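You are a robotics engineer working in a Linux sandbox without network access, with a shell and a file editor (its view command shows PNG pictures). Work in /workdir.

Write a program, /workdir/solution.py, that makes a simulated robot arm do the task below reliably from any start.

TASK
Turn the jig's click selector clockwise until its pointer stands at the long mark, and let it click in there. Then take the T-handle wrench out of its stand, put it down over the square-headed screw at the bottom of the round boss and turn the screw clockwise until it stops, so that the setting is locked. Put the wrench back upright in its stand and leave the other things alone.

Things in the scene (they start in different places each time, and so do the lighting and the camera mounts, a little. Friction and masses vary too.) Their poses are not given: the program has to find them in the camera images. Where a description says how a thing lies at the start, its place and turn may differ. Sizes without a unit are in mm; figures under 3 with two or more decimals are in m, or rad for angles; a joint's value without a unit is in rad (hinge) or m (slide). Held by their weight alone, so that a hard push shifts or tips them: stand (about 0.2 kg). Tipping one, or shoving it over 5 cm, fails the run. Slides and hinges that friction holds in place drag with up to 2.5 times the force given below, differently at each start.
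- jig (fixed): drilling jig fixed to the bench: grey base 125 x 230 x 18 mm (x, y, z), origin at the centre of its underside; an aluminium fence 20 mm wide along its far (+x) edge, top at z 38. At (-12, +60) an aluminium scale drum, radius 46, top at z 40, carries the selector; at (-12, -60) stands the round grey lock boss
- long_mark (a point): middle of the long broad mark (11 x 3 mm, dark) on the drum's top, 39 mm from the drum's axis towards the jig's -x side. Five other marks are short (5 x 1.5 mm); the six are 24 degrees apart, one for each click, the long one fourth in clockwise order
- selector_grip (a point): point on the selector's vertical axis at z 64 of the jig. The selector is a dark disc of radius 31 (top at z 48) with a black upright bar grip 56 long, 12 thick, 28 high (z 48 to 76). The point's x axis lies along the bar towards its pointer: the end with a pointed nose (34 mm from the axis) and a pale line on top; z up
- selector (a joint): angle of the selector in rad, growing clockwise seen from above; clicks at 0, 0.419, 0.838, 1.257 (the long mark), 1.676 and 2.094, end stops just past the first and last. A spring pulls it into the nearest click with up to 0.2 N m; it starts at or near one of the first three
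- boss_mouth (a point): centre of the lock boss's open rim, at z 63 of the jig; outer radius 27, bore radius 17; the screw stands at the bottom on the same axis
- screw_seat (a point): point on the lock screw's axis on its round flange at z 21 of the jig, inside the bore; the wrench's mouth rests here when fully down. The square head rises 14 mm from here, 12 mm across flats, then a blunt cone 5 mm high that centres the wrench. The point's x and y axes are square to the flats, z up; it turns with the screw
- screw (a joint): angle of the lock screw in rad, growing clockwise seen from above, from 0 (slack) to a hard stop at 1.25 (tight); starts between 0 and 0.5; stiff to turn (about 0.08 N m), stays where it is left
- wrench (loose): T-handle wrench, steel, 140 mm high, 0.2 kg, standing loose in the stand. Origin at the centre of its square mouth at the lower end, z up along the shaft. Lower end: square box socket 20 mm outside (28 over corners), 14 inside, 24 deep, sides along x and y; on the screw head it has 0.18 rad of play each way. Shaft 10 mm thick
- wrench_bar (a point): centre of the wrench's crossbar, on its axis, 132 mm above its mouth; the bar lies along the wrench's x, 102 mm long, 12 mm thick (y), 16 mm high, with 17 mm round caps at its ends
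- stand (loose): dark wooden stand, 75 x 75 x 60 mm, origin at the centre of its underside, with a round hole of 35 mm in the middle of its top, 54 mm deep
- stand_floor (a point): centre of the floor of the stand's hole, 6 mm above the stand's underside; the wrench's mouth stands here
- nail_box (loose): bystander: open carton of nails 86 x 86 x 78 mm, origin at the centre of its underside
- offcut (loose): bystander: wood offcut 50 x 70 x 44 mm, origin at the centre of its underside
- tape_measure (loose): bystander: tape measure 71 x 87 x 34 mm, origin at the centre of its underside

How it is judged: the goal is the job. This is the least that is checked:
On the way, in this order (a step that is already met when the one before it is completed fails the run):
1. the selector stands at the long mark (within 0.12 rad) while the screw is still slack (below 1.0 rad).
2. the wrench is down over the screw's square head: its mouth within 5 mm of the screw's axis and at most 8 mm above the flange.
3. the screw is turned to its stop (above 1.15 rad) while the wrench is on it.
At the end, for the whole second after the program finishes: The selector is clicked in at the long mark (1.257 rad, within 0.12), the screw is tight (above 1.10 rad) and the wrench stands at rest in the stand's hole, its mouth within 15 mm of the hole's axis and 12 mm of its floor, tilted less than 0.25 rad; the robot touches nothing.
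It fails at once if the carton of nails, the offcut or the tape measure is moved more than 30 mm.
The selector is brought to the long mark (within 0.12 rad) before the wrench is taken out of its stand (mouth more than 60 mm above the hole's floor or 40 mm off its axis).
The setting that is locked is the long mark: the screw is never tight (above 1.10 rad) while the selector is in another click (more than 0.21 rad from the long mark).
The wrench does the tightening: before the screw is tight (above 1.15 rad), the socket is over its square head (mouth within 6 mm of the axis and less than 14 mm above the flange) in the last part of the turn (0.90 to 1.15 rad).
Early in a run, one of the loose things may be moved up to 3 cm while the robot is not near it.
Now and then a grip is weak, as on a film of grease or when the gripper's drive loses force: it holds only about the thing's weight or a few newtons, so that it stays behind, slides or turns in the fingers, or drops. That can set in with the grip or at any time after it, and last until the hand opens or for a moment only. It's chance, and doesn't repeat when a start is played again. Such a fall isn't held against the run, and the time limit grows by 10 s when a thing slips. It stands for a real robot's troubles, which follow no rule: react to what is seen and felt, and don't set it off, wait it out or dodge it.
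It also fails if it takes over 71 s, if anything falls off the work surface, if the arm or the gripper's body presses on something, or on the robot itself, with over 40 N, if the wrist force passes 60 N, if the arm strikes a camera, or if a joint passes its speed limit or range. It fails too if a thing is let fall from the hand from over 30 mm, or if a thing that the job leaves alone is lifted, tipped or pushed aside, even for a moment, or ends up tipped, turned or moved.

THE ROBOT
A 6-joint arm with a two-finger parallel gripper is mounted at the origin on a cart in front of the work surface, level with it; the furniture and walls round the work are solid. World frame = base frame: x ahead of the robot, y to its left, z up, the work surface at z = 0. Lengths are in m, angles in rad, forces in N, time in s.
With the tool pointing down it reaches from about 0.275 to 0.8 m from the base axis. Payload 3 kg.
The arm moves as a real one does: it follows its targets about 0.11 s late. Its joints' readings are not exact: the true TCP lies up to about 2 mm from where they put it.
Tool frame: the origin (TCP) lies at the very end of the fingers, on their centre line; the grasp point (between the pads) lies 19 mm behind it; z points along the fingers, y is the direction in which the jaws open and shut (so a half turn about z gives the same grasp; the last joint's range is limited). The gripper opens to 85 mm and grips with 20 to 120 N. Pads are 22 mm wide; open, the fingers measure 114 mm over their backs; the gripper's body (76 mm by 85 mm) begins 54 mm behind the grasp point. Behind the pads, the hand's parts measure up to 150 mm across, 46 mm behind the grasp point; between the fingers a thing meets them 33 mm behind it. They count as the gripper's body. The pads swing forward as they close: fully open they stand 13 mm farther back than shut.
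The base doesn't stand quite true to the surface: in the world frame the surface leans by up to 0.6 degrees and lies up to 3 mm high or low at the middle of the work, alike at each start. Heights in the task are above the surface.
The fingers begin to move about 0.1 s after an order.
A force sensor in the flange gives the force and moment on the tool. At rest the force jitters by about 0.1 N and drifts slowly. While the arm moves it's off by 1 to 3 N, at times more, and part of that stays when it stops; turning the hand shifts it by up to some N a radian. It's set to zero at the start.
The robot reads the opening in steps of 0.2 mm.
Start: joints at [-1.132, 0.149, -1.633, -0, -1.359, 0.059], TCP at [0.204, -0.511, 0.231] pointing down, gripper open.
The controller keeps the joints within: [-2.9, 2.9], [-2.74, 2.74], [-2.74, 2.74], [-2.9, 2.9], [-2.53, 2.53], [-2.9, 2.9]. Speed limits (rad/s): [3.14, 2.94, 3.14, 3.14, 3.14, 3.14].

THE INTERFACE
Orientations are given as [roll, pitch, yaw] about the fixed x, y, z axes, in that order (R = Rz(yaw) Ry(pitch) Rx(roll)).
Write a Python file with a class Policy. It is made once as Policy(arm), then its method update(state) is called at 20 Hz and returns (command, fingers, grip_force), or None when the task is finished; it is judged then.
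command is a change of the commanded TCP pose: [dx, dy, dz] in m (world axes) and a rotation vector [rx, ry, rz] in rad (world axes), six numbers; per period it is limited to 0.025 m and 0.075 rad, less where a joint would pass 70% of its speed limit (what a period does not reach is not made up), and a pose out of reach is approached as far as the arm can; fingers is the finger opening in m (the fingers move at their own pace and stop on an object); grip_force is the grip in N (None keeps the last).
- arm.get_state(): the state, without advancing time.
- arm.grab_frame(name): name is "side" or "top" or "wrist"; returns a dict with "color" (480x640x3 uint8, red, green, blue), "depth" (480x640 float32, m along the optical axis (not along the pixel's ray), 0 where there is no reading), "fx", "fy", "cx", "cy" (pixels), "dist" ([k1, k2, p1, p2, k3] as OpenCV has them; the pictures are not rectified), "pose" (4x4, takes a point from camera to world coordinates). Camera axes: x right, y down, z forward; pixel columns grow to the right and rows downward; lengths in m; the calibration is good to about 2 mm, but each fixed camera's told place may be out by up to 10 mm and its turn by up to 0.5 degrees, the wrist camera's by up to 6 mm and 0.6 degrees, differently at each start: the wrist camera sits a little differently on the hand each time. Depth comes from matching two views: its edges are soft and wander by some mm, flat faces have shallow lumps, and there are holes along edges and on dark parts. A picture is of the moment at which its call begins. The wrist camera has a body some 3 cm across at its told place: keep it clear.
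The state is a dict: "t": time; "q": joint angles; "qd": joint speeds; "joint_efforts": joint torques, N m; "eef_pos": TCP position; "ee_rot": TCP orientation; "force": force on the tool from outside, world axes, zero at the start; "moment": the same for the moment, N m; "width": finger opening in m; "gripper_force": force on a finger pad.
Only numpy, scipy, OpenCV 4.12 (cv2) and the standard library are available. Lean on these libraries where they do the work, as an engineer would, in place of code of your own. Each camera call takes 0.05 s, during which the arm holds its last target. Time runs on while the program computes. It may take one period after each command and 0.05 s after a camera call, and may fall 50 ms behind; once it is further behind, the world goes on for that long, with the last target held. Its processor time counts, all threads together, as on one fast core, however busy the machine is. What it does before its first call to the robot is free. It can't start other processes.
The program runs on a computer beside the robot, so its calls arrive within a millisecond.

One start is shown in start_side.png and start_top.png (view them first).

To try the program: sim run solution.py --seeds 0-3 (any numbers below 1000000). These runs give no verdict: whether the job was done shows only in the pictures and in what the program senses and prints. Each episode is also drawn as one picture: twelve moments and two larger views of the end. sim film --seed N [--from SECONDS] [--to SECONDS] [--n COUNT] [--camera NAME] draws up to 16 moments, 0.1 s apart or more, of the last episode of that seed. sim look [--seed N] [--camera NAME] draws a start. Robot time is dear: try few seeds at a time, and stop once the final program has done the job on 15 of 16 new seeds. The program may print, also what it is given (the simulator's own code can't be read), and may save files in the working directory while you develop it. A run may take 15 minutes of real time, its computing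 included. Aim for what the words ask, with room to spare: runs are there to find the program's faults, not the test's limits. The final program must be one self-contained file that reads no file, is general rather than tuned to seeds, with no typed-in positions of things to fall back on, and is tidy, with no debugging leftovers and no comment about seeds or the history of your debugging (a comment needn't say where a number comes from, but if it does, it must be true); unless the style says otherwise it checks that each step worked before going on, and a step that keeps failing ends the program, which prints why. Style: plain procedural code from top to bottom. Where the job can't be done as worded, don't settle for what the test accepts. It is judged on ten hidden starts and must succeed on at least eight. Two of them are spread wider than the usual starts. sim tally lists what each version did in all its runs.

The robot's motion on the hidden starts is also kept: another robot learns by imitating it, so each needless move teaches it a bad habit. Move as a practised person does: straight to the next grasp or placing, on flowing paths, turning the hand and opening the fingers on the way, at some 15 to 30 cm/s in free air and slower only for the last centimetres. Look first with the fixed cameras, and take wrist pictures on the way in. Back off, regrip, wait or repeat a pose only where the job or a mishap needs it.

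View /workdir/start_side.png

View /workdir/start_top.png

```bash
cd /workdir; ls -la; sim --help; sim run --help; sim look --help; sim film --help; python3 -V; nproc
```

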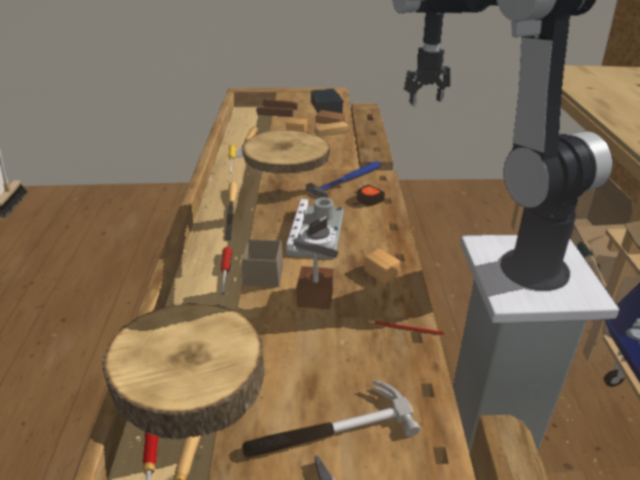

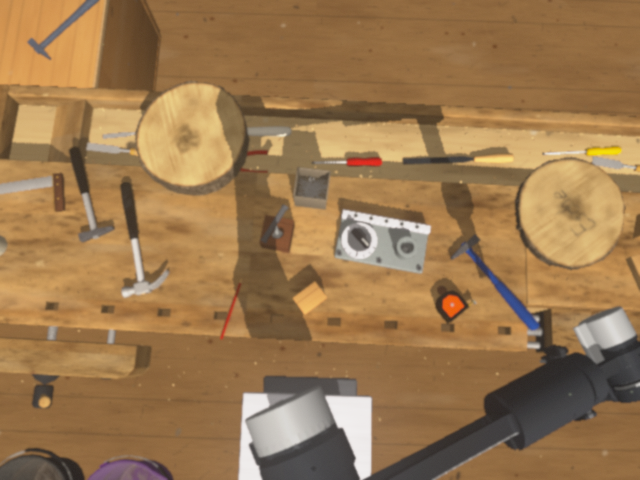

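```text
total 688
drwxr-xr-x  3 agent agent   4096 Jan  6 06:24 .
drwxr-xr-x 23 root  root    4096 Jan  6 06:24 ..
drwxr-xr-x  2 agent agent   4096 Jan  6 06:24 pics
-rw-r--r--  1 agent agent 308396 Jan  1  1970 start_side.png
-rw-r--r--  1 agent agent 377011 Jan  1  1970 start_top.png
usage: sim [-h] {run,look,film,tally} ...

positional arguments:
  {run,look,film,tally}

options:
  -h, --help            show this help message and exit
usage: sim run [-h] [--seeds SEEDS] [--film] program

positional arguments:
  program

options:
  -h, --help     show this help message and exit
  --seeds SEEDS
  --film
usage: sim look [-h] [--seed SEED] [--camera CAMERA]

options:
  -h, --help       show this help message and exit
  --seed SEED
  --camera CAMERA
usage: sim film [-h] [--seed SEED] [--from START] [--to STOP] [--n N]
                [--camera CAMERA]

options:
  -h, --help       show this help message and exit
  --seed SEED
  --from START
  --to STOP
  --n N
  --camera CAMERA
Python 3.13.15
4
```

```bash
cd /workdir; mkdir -p data; cat > cap.py <<'E'
import numpy as np, pickle, time, glob
class Policy:
    def __init__(s, arm): s.arm=arm
    def update(s, st):
        d={n:s.arm.grab_frame(n) for n in ("top","side","wrist")}
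        d['st']=st
        k=len(glob.glob('/workdir/data/s*.pkl'))
        pickle.dump(d,open('/workdir/data/s%d_%d.pkl'%(k,time.time()*1000%1e6),'wb'))
        np.set_printoptions(precision=4,suppress=True)
        print(st)
        for n in ("top","side","wrist"): print(n,{k:v for k,v in d[n].items() if k not in('color','depth')})
        return None
E
time sim run cap.py --seeds 0-5 | head -120; ls data pics
```

```text
seed 0: ran (1.45 s)
  peaks (forces smoothed over 0.04 s; joint_speed as a share of its limit): {'wrist_N': 0.02, 'joint_speed': 0.0}
  printed:
    {'t': 0.0, 'q': array([-1.1321,  0.1496, -1.6335,  0.0001, -1.3595,  0.0589]), 'qd': array([ 0.0013, -0.0003, -0.0015, -0.001 , -0.0015,  0.0001]), 'joint_efforts': array([  0.1761, -25.1216,  20.2003,  -0.6879,   0.0125,   0.0032]), 'eef_pos': array([ 0.2038, -0.5106,  0.2308]), 'ee_rot': array([-3.1416,  0.0011, -1.191 ]), 'force': array([0., 0., 0.]), 'moment': array([-0.0001, -0.0008,  0.0005]), 'gripper_force': 0.0, 'width': 0.08537399999999999}
    top {'fx': 542.0125893772537, 'fy': 542.0125893772537, 'cx': 317.72771049841896, 'cy': 245.23847782494812, 'dist': array([-0.0225,  0.    ,  0.    ,  0.    ,  0.    ]), 'pose': array([[-0.0073, -0.981 ,  0.194 ,  0.2709],
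           [-1.    ,  0.0076,  0.0004, -0.0051],
           [-0.0019, -0.194 , -0.981 ,  1.3991],
           [ 0.    ,  0.    ,  0.    ,  1.    ]])}
    side {'fx': 558.4578044308587, 'fy': 558.4578044308587, 'cx': 326.7306750853798, 'cy': 239.92095330642942, 'dist': array([-0.0948,  0.    ,  0.    ,  0.    ,  0.    ]), 'pose': array([[-0.9991,  0.021 , -0.0376,  0.5546],
           [ 0.043 ,  0.5231, -0.8512,  1.0999],
           [ 0.0018, -0.852 , -0.5235,  0.801 ],
           [ 0.    ,  0.    ,  0.    ,  1.    ]])}
    wrist {'fx': 495.2590488925242, 'fy': 495.2590488925242, 'cx': 317.5162999614921, 'cy': 241.34629908556917, 'dist': array([-0.1125,  0.    ,  0.    ,  0.    ,  0.    ]), 'pose': array([[-0.9288, -0.3514, -0.1181,  0.2201],
           [-0.3707,  0.8814,  0.2928, -0.5917],
           [ 0.0012,  0.3157, -0.9488,  0.3746],
           [ 0.    ,  0.    ,  0.    ,  1.    ]])}
seed 1: ran (1.45 s)
  peaks (forces smoothed over 0.04 s; joint_speed as a share of its limit): {'wrist_N': 0.02, 'joint_speed': 0.0}
  printed:
    {'t': 0.0, 'q': array([-1.1321,  0.1496, -1.6335,  0.0001, -1.3595,  0.0589]), 'qd': array([-0.0002,  0.0007, -0.0012, -0.0002,  0.0026,  0.002 ]), 'joint_efforts': array([  0.1778, -25.1321,  20.2043,  -0.6868,   0.0213,   0.0074]), 'eef_pos': array([ 0.2038, -0.5106,  0.2308]), 'ee_rot': array([-3.1416,  0.0011, -1.191 ]), 'force': array([0., 0., 0.]), 'moment': array([0.0088, 0.0059, 0.0033]), 'gripper_force': 0.0, 'width': 0.08537399999999999}
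    top {'fx': 542.0125893772537, 'fy': 542.0125893772537, 'cx': 317.72771049841896, 'cy': 245.23847782494812, 'dist': array([-0.0225,  0.    ,  0.    ,  0.    ,  0.    ]), 'pose': array([[-0.0189, -0.9852,  0.1703,  0.2657],
           [-0.9998,  0.0189, -0.0014, -0.0142],
           [-0.0018, -0.1703, -0.9854,  1.3915],
           [ 0.    ,  0.    ,  0.    ,  1.    ]])}
    side {'fx': 558.4578044308587, 'fy': 558.4578044308587, 'cx': 326.7306750853798, 'cy': 239.92095330642942, 'dist': array([-0.0948,  0.    ,  0.    ,  0.    ,  0.    ]), 'pose': array([[-0.9982,  0.0281, -0.053 ,  0.5725],
           [ 0.0598,  0.5345, -0.8431,  1.1044],
           [ 0.0046, -0.8447, -0.5352,  0.8245],
           [ 0.    ,  0.    ,  0.    ,  1.    ]])}
    wrist {'fx': 495.2590488925242, 'fy': 495.2590488925242, 'cx': 317.5162999614921, 'cy': 241.34629908556917, 'dist': array([-0.1125,  0.    ,  0.    ,  0.    ,  0.    ]), 'pose': array([[-0.9288, -0.3514, -0.1181,  0.2201],
           [-0.3707,  0.8814,  0.2928, -0.5917],
           [ 0.0012,  0.3157, -0.9488,  0.3746],
           [ 0.    ,  0.    ,  0.    ,  1.    ]])}
seed 2: ran (1.45 s)
  peaks (forces smoothed over 0.04 s; joint_speed as a share of its limit): {'wrist_N': 0.02, 'joint_speed': 0.0}
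  printed:
    {'t': 0.0, 'q': array([-1.1321,  0.1496, -1.6335,  0.0001, -1.3595,  0.0589]), 'qd': array([-0.0005, -0.0006,  0.002 ,  0.0006,  0.0015, -0.0015]), 'joint_efforts': array([  0.1761, -25.1391,  20.2   ,  -0.6881,   0.0132,  -0.0058]), 'eef_pos': array([ 0.2038, -0.5106,  0.2308]), 'ee_rot': array([-3.1416,  0.0011, -1.191 ]), 'force': array([0., 0., 0.]), 'moment': array([-0.0001,  0.0013,  0.001 ]), 'gripper_force': 0.0, 'width': 0.08537399999999999}
    top {'fx': 542.0125893772537, 'fy': 542.0125893772537, 'cx': 317.72771049841896, 'cy': 245.23847782494812, 'dist': array([-0.0225,  0.    ,  0.    ,  0.    ,  0.    ]), 'pose': array([[-0.0296, -0.9811,  0.191 ,  0.2558],
           [-0.9995,  0.0314,  0.0062, -0.0237],
           [-0.0121, -0.1907, -0.9816,  1.4249],
           [ 0.    ,  0.    ,  0.    ,  1.    ]])}
    side {'fx': 558.4578044308587, 'fy': 558.4578044308587, 'cx': 326.7306750853798, 'cy': 239.92095330642942, 'dist': array([-0.0948,  0.    ,  0.    ,  0.    ,  0.    ]), 'pose': array([[-0.9987,  0.0373, -0.0343,  0.5786],
           [ 0.049 ,  0.5382, -0.8414,  1.1018],
           [-0.0129, -0.842 , -0.5393,  0.8203],
           [ 0.    ,  0.    ,  0.    ,  1.    ]])}
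    wrist {'fx': 495.2590488925242, 'fy': 495.2590488925242, 'cx': 317.5162999614921, 'cy': 241.34629908556917, 'dist': array([-0.1125,  0.    ,  0.    ,  0.    ,  0.    ]), 'pose': array([[-0.9288, -0.3514, -0.1181,  0.2201],
           [-0.3707,  0.8814,  0.2928, -0.5917],
           [ 0.0012,  0.3157, -0.9488,  0.3746],
           [ 0.    ,  0.    ,  0.    ,  1.    ]])}
seed 3: ran (1.45 s)
  peaks (forces smoothed over 0.04 s; joint_speed as a share of its limit): {'wrist_N': 0.02, 'joint_speed': 0.0}
  printed:
    {'t': 0.0, 'q': array([-1.1321,  0.1496, -1.6335,  0.0001, -1.3595,  0.0589]), 'qd': array([-0.0008,  0.0014,  0.0009,  0.0011, -0.0002, -0.001 ]), 'joint_efforts': array([  0.1694, -25.151 ,  20.1982,  -0.6791,   0.017 ,  -0.0012]), 'eef_pos': array([ 0.2038, -0.5106,  0.2308]), 'ee_rot': array([-3.1416,  0.0011, -1.191 ]), 'force': array([0., 0., 0.]), 'moment': array([-0.0069,  0.0011,  0.0053]), 'gripper_force': 0.0, 'width': 0.08537399999999999}
    top {'fx': 542.0125893772537, 'fy': 542.0125893772537, 'cx': 317.72771049841896, 'cy': 245.23847782494812, 'dist': array([-0.0225,  0.    ,  0.    ,  0.    ,  0.    ]), 'pose': array([[-0.0122, -0.9841,  0.1771,  0.2705],
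           [-0.9999,  0.0129,  0.0032, -0.0239],
           [-0.0055, -0.177 , -0.9842,  1.4188],
           [ 0.    ,  0.    ,  0.    ,  1.    ]])}
    side {'fx': 558.4578044308587, 'fy': 558.4578044308587, 'cx': 326.7306750853798, 'cy': 239.92095330642942, 'dist': array([-0.0948,  0.    ,  0.    ,  0.    ,  0.    ]), 'pose': array([[-0.9994, -0.0188, -0.0286,  0.5542],
           [ 0.0139,  0.5402, -0.8414,  1.1012],
           [ 0.0313, -0.8413, -0.5396,  0.8179],
           [ 0.    ,  0.    ,  0.    ,  1.    ]])}
    wrist {'fx': 495.2590488925242, 'fy': 495.2590488925242, 'cx': 317.5162999614921, 'cy': 241.34629908556917, 'dist': array([-0.1125,  0.    ,  0.    ,  0.    ,  0.    ]), 'pose': array([[-0.9288, -0.3514, -0.1181,  0.2201],
           [-0.3707,  0.8814,  0.2928, -0.5917],
           [ 0.0012,  0.3157, -0.9488,  0.3746],
           [ 0.    ,  0.    ,  0.    ,  1.    ]])}
seed 4: ran (1.45 s)
  peaks (forces smoothed over 0.04 s; joint_speed as a share of its limit): {'wrist_N': 0.02, 'joint_speed': 0.0}
  printed:
    {'t': 0.0, 'q': array([-1.1321,  0.1496, -1.6335,  0.0001, -1.3595,  0.0589]), 'qd': array([-0.    ,  0.0009,  0.    , -0.0011, -0.0007,  0.0006]), 'joint_efforts': array([  0.1747, -25.1453,  20.1982,  -0.6849,   0.006 ,  -0.0044]), 'eef_pos': array([ 0.2038, -0.5106,  0.2308]), 'ee_rot': array([-3.1416,  0.0011, -1.191 ]), 'force': array([0., 0., 0.]), 'moment': array([ 0.0012, -0.0023,  0.0108]), 'gripper_force': 0.0, 'width': 0.08537399999999999}
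    top {'fx': 542.0125893772537, 'fy': 542.0125893772537, 'cx': 317.72771049841896, 'cy': 245.23847782494812, 'dist': array([-0.0225,  0.    ,  0.    ,  0.    ,  0.    ]), 'pose': array([[-0.0757, -0.9777,  0.1957,  0.2686],
           [-0.9971,  0.0759, -0.0066, -0.0166],
           [-0.0084, -0.1956, -0.9806,  1.3863],
           [ 0.    ,  0.    ,  0.    ,  1.    ]])}
    side {'fx': 558.4578044308587, 'fy': 558.4578044308587, 'cx': 326.7306750853798, 'cy': 239.92095330642942, 'dist': array([-0.0948,  0.    ,  0.    ,  0.    ,  0.    ]), 'pose': array([[-0.9993, -0.0258, -0.0264,  0.5613],
           [ 0.0088,  0.5284, -0.849 ,  1.1043],
           [ 0.0359, -0.8486, -0.5278,  0.8253],
           [ 0.    ,  0.    ,  0.    ,  1.    ]])}
    wrist {'fx': 495.2590488925242, 'fy': 495.2590488925242, 'cx': 317.5162999614921, 'cy': 241.34629908556917, 'dist': array([-0.1125,  0.    ,  0.    ,  0.    ,  0.    ]), 'pose': array([[-0.9288, -0.3514, -0.1181,  0.2201],
           [-0.3707,  0.8814,  0.2928, -0.5917],
           [ 0.0012,  0.3157, -0.9488,  0.3746],
           [ 0.    ,  0.    ,  0.    ,  1.    ]])}
seed 5: ran (1.45 s)
  peaks (forces smoothed over 0.04 s; joint_speed as a share of its limit): {'wrist_N': 0.02, 'joint_speed': 0.0}
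  printed:
    {'t': 0.0, 'q': array([-1.1321,  0.1496, -1.6335,  0.0001, -1.3595,  0.0589]), 'qd': array([ 0.0008,  0.0026, -0.0004, -0.002 ,  0.0009,  0.0001]), 'joint_efforts': array([  0.1755, -25.16  ,  20.1902,  -0.6812,   0.0039,   0.0037]), 'eef_pos': array([ 0.2038, -0.5106,  0.2308]), 'ee_rot': array([-3.1416,  0.0011, -1.191 ]), 'force': array([0., 0., 0.]), 'moment': array([-0.0103, -0.0036, -0.0009]), 'gripper_force': 0.0, 'width': 0.08537399999999999}
    top {'fx': 542.0125893772537, 'fy': 542.0125893772537, 'cx': 317.72771049841896, 'cy': 245.23847782494812, 'dist': array([-0.0225,  0.    ,  0.    ,  0.    ,  0.    ]), 'pose': array([[-0.0396, -0.9786,  0.2018,  0.2446],
           [-0.9992,  0.0399, -0.0023, -0.0172],
           [-0.0058, -0.2018, -0.9794,  1.4177],
           [ 0.    ,  0.    ,  0.    ,  1.    ]])}
    side {'fx': 558.4578044308587, 'fy': 558.4578044308587, 'cx': 326.7306750853798, 'cy': 239.92095330642942, 'dist': array([-0.0948,  0.    ,  0.    ,  0.    ,  0.    ]), 'pose': array([[-0.9974,  0.0463, -0.0557,  0.5811],
           [ 0.0719,  0.5407, -0.8381,  1.0939],
           [-0.0087, -0.8399, -0.5426,  0.8125],
           [ 0.    ,  0.    ,  0.    ,  1.    ]])}
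    wrist {'fx': 495.2590488925242, 'fy': 495.2590488925242, 'cx': 317.5162999614921, 'cy': 241.34629908556917, 'dist': array([-0.1125,  0.    ,  0.    ,  0.    ,  0.    ]), 'pose': array([[-0.9288, -0.3514, -0.1181,  0.2201],
           [-0.3707,  0.8814,  0.2928, -0.5917],
           [ 0.0012,  0.3157, -0.9488,  0.3746],
           [ 0.    ,  0.    ,  0.    ,  1.    ]])}
6 run
data:
s0_705191.pkl
s1_705267.pkl
s2_705342.pkl
s3_706329.pkl
s4_709315.pkl
s5_709403.pkl

pics:

real	0m10.116s
user	0m0.021s
sys	0m0.008s
```

```bash
cd /workdir; cat > view.py <<'E'
import numpy as np, cv2, pickle, glob
def cloud(f):
    u,v=np.meshgrid(np.arange(640.),np.arange(480.))
    K=np.array([[f['fx'],0,f['cx']],[0,f['fy'],f['cy']],[0,0,1]])
    n=cv2.undistortPoints(np.stack([u,v],-1).reshape(-1,1,2),K,f['dist']).reshape(480,640,2)
    d=f['depth'];P=np.dstack([n*d[...,None],d])@f['pose'][:3,:3].T+f['pose'][:3,3]
    P[d==0]=np.nan
    return P
def zc(P,lo=-0.01,hi=0.16):
    z=P[...,2];c=cv2.applyColorMap(np.uint8(np.clip(np.nan_to_num((z-lo)/(hi-lo)),0,1)*255),cv2.COLORMAP_TURBO);c[np.isnan(z)]=0;return c
if __name__=='__main__':
  for cam,sl in (('top',np.s_[140:350,220:500]),('side',np.s_[150:360,180:460])):
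    rows=[]
    for p in sorted(glob.glob('data/s*.pkl'))[:6]:
        f=pickle.load(open(p,'rb'))[cam]
        rows.append(cv2.resize(np.hstack([f['color'][...,::-1][sl],zc(cloud(f))[sl]]),None,fx=1.75,fy=1.75,interpolation=cv2.INTER_CUBIC))
    cv2.imwrite('v_%s.png'%cam,np.vstack([np.hstack(rows[i:i+2]) for i in (0,2,4)]))
E
python3 view.py; sim look --seed 0 --camera wrist
```

View /workdir/v_top.png

View /workdir/v_side.png

```text
picture: /workdir/pics/look_1.png
```

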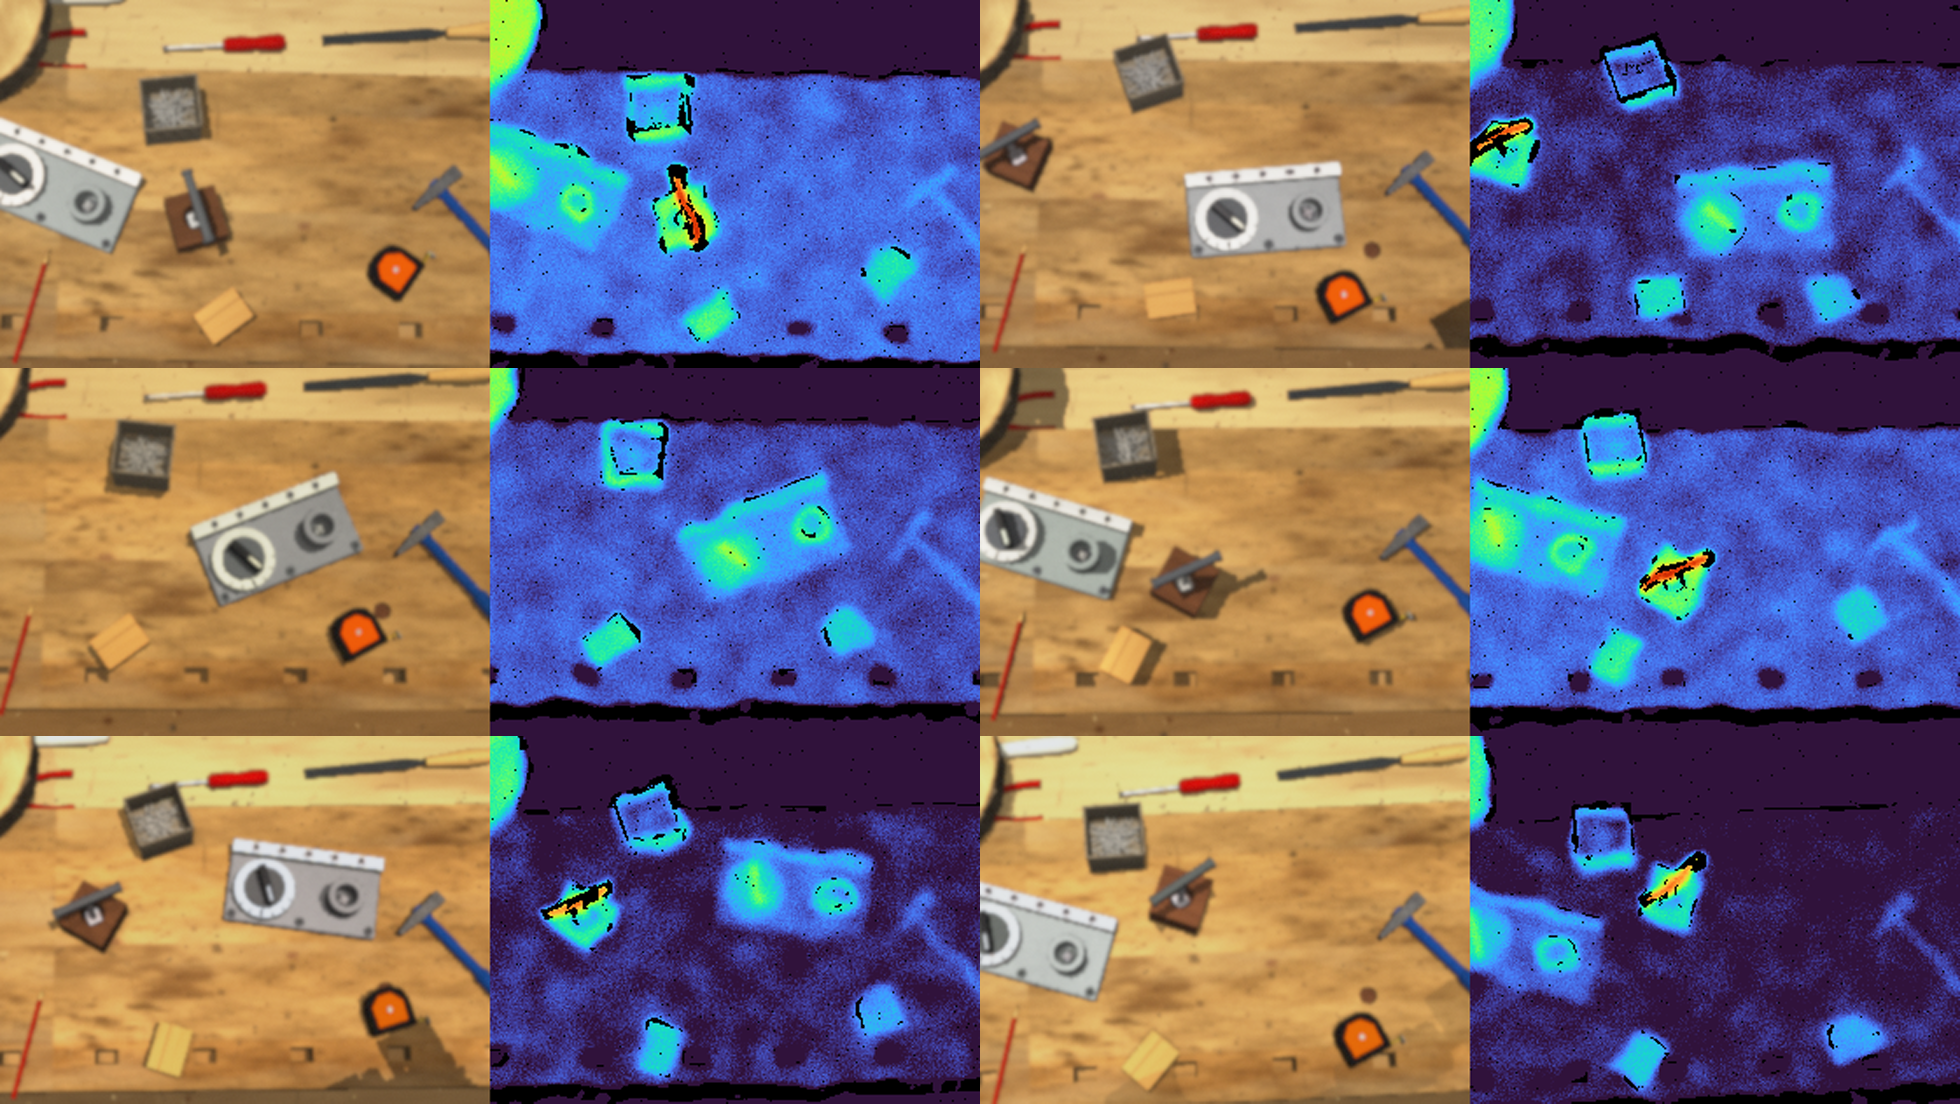

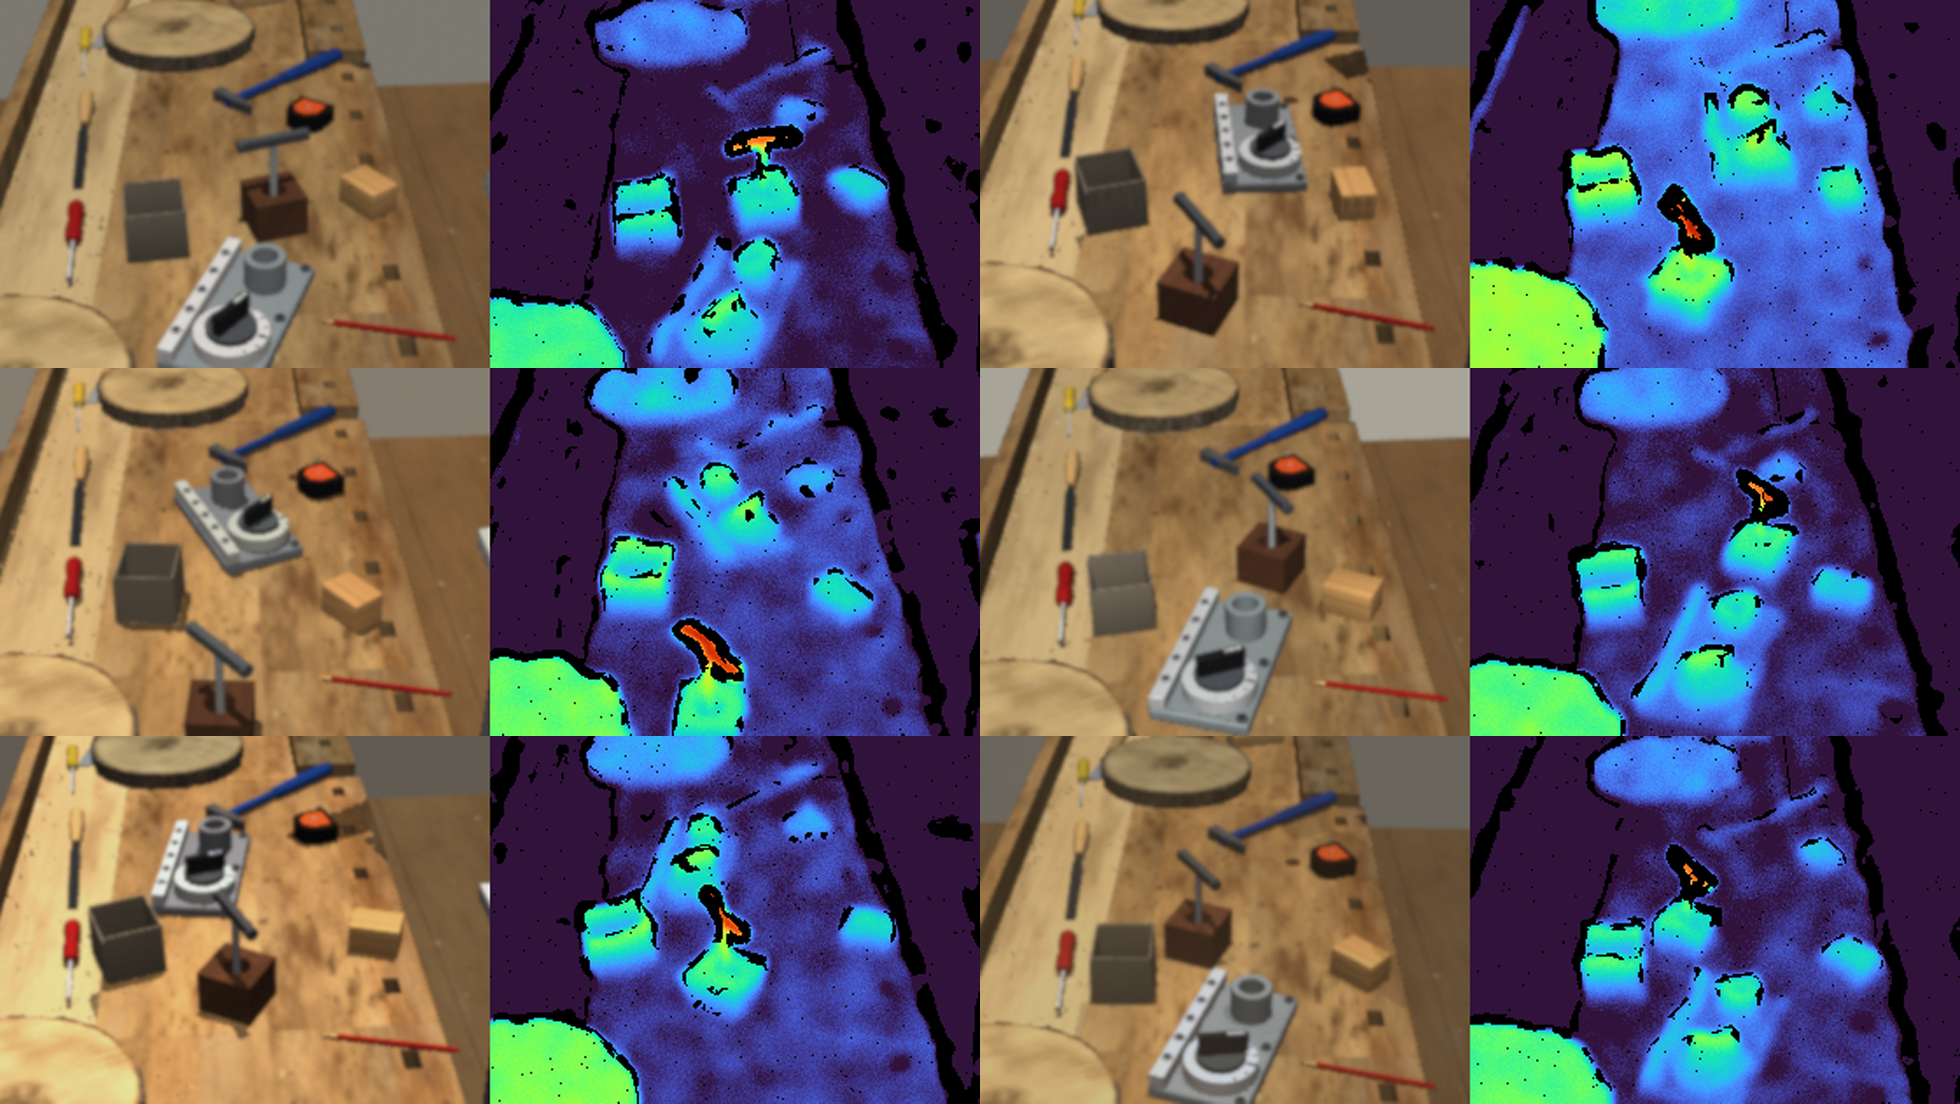

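View /workdir/pics/look_1.png

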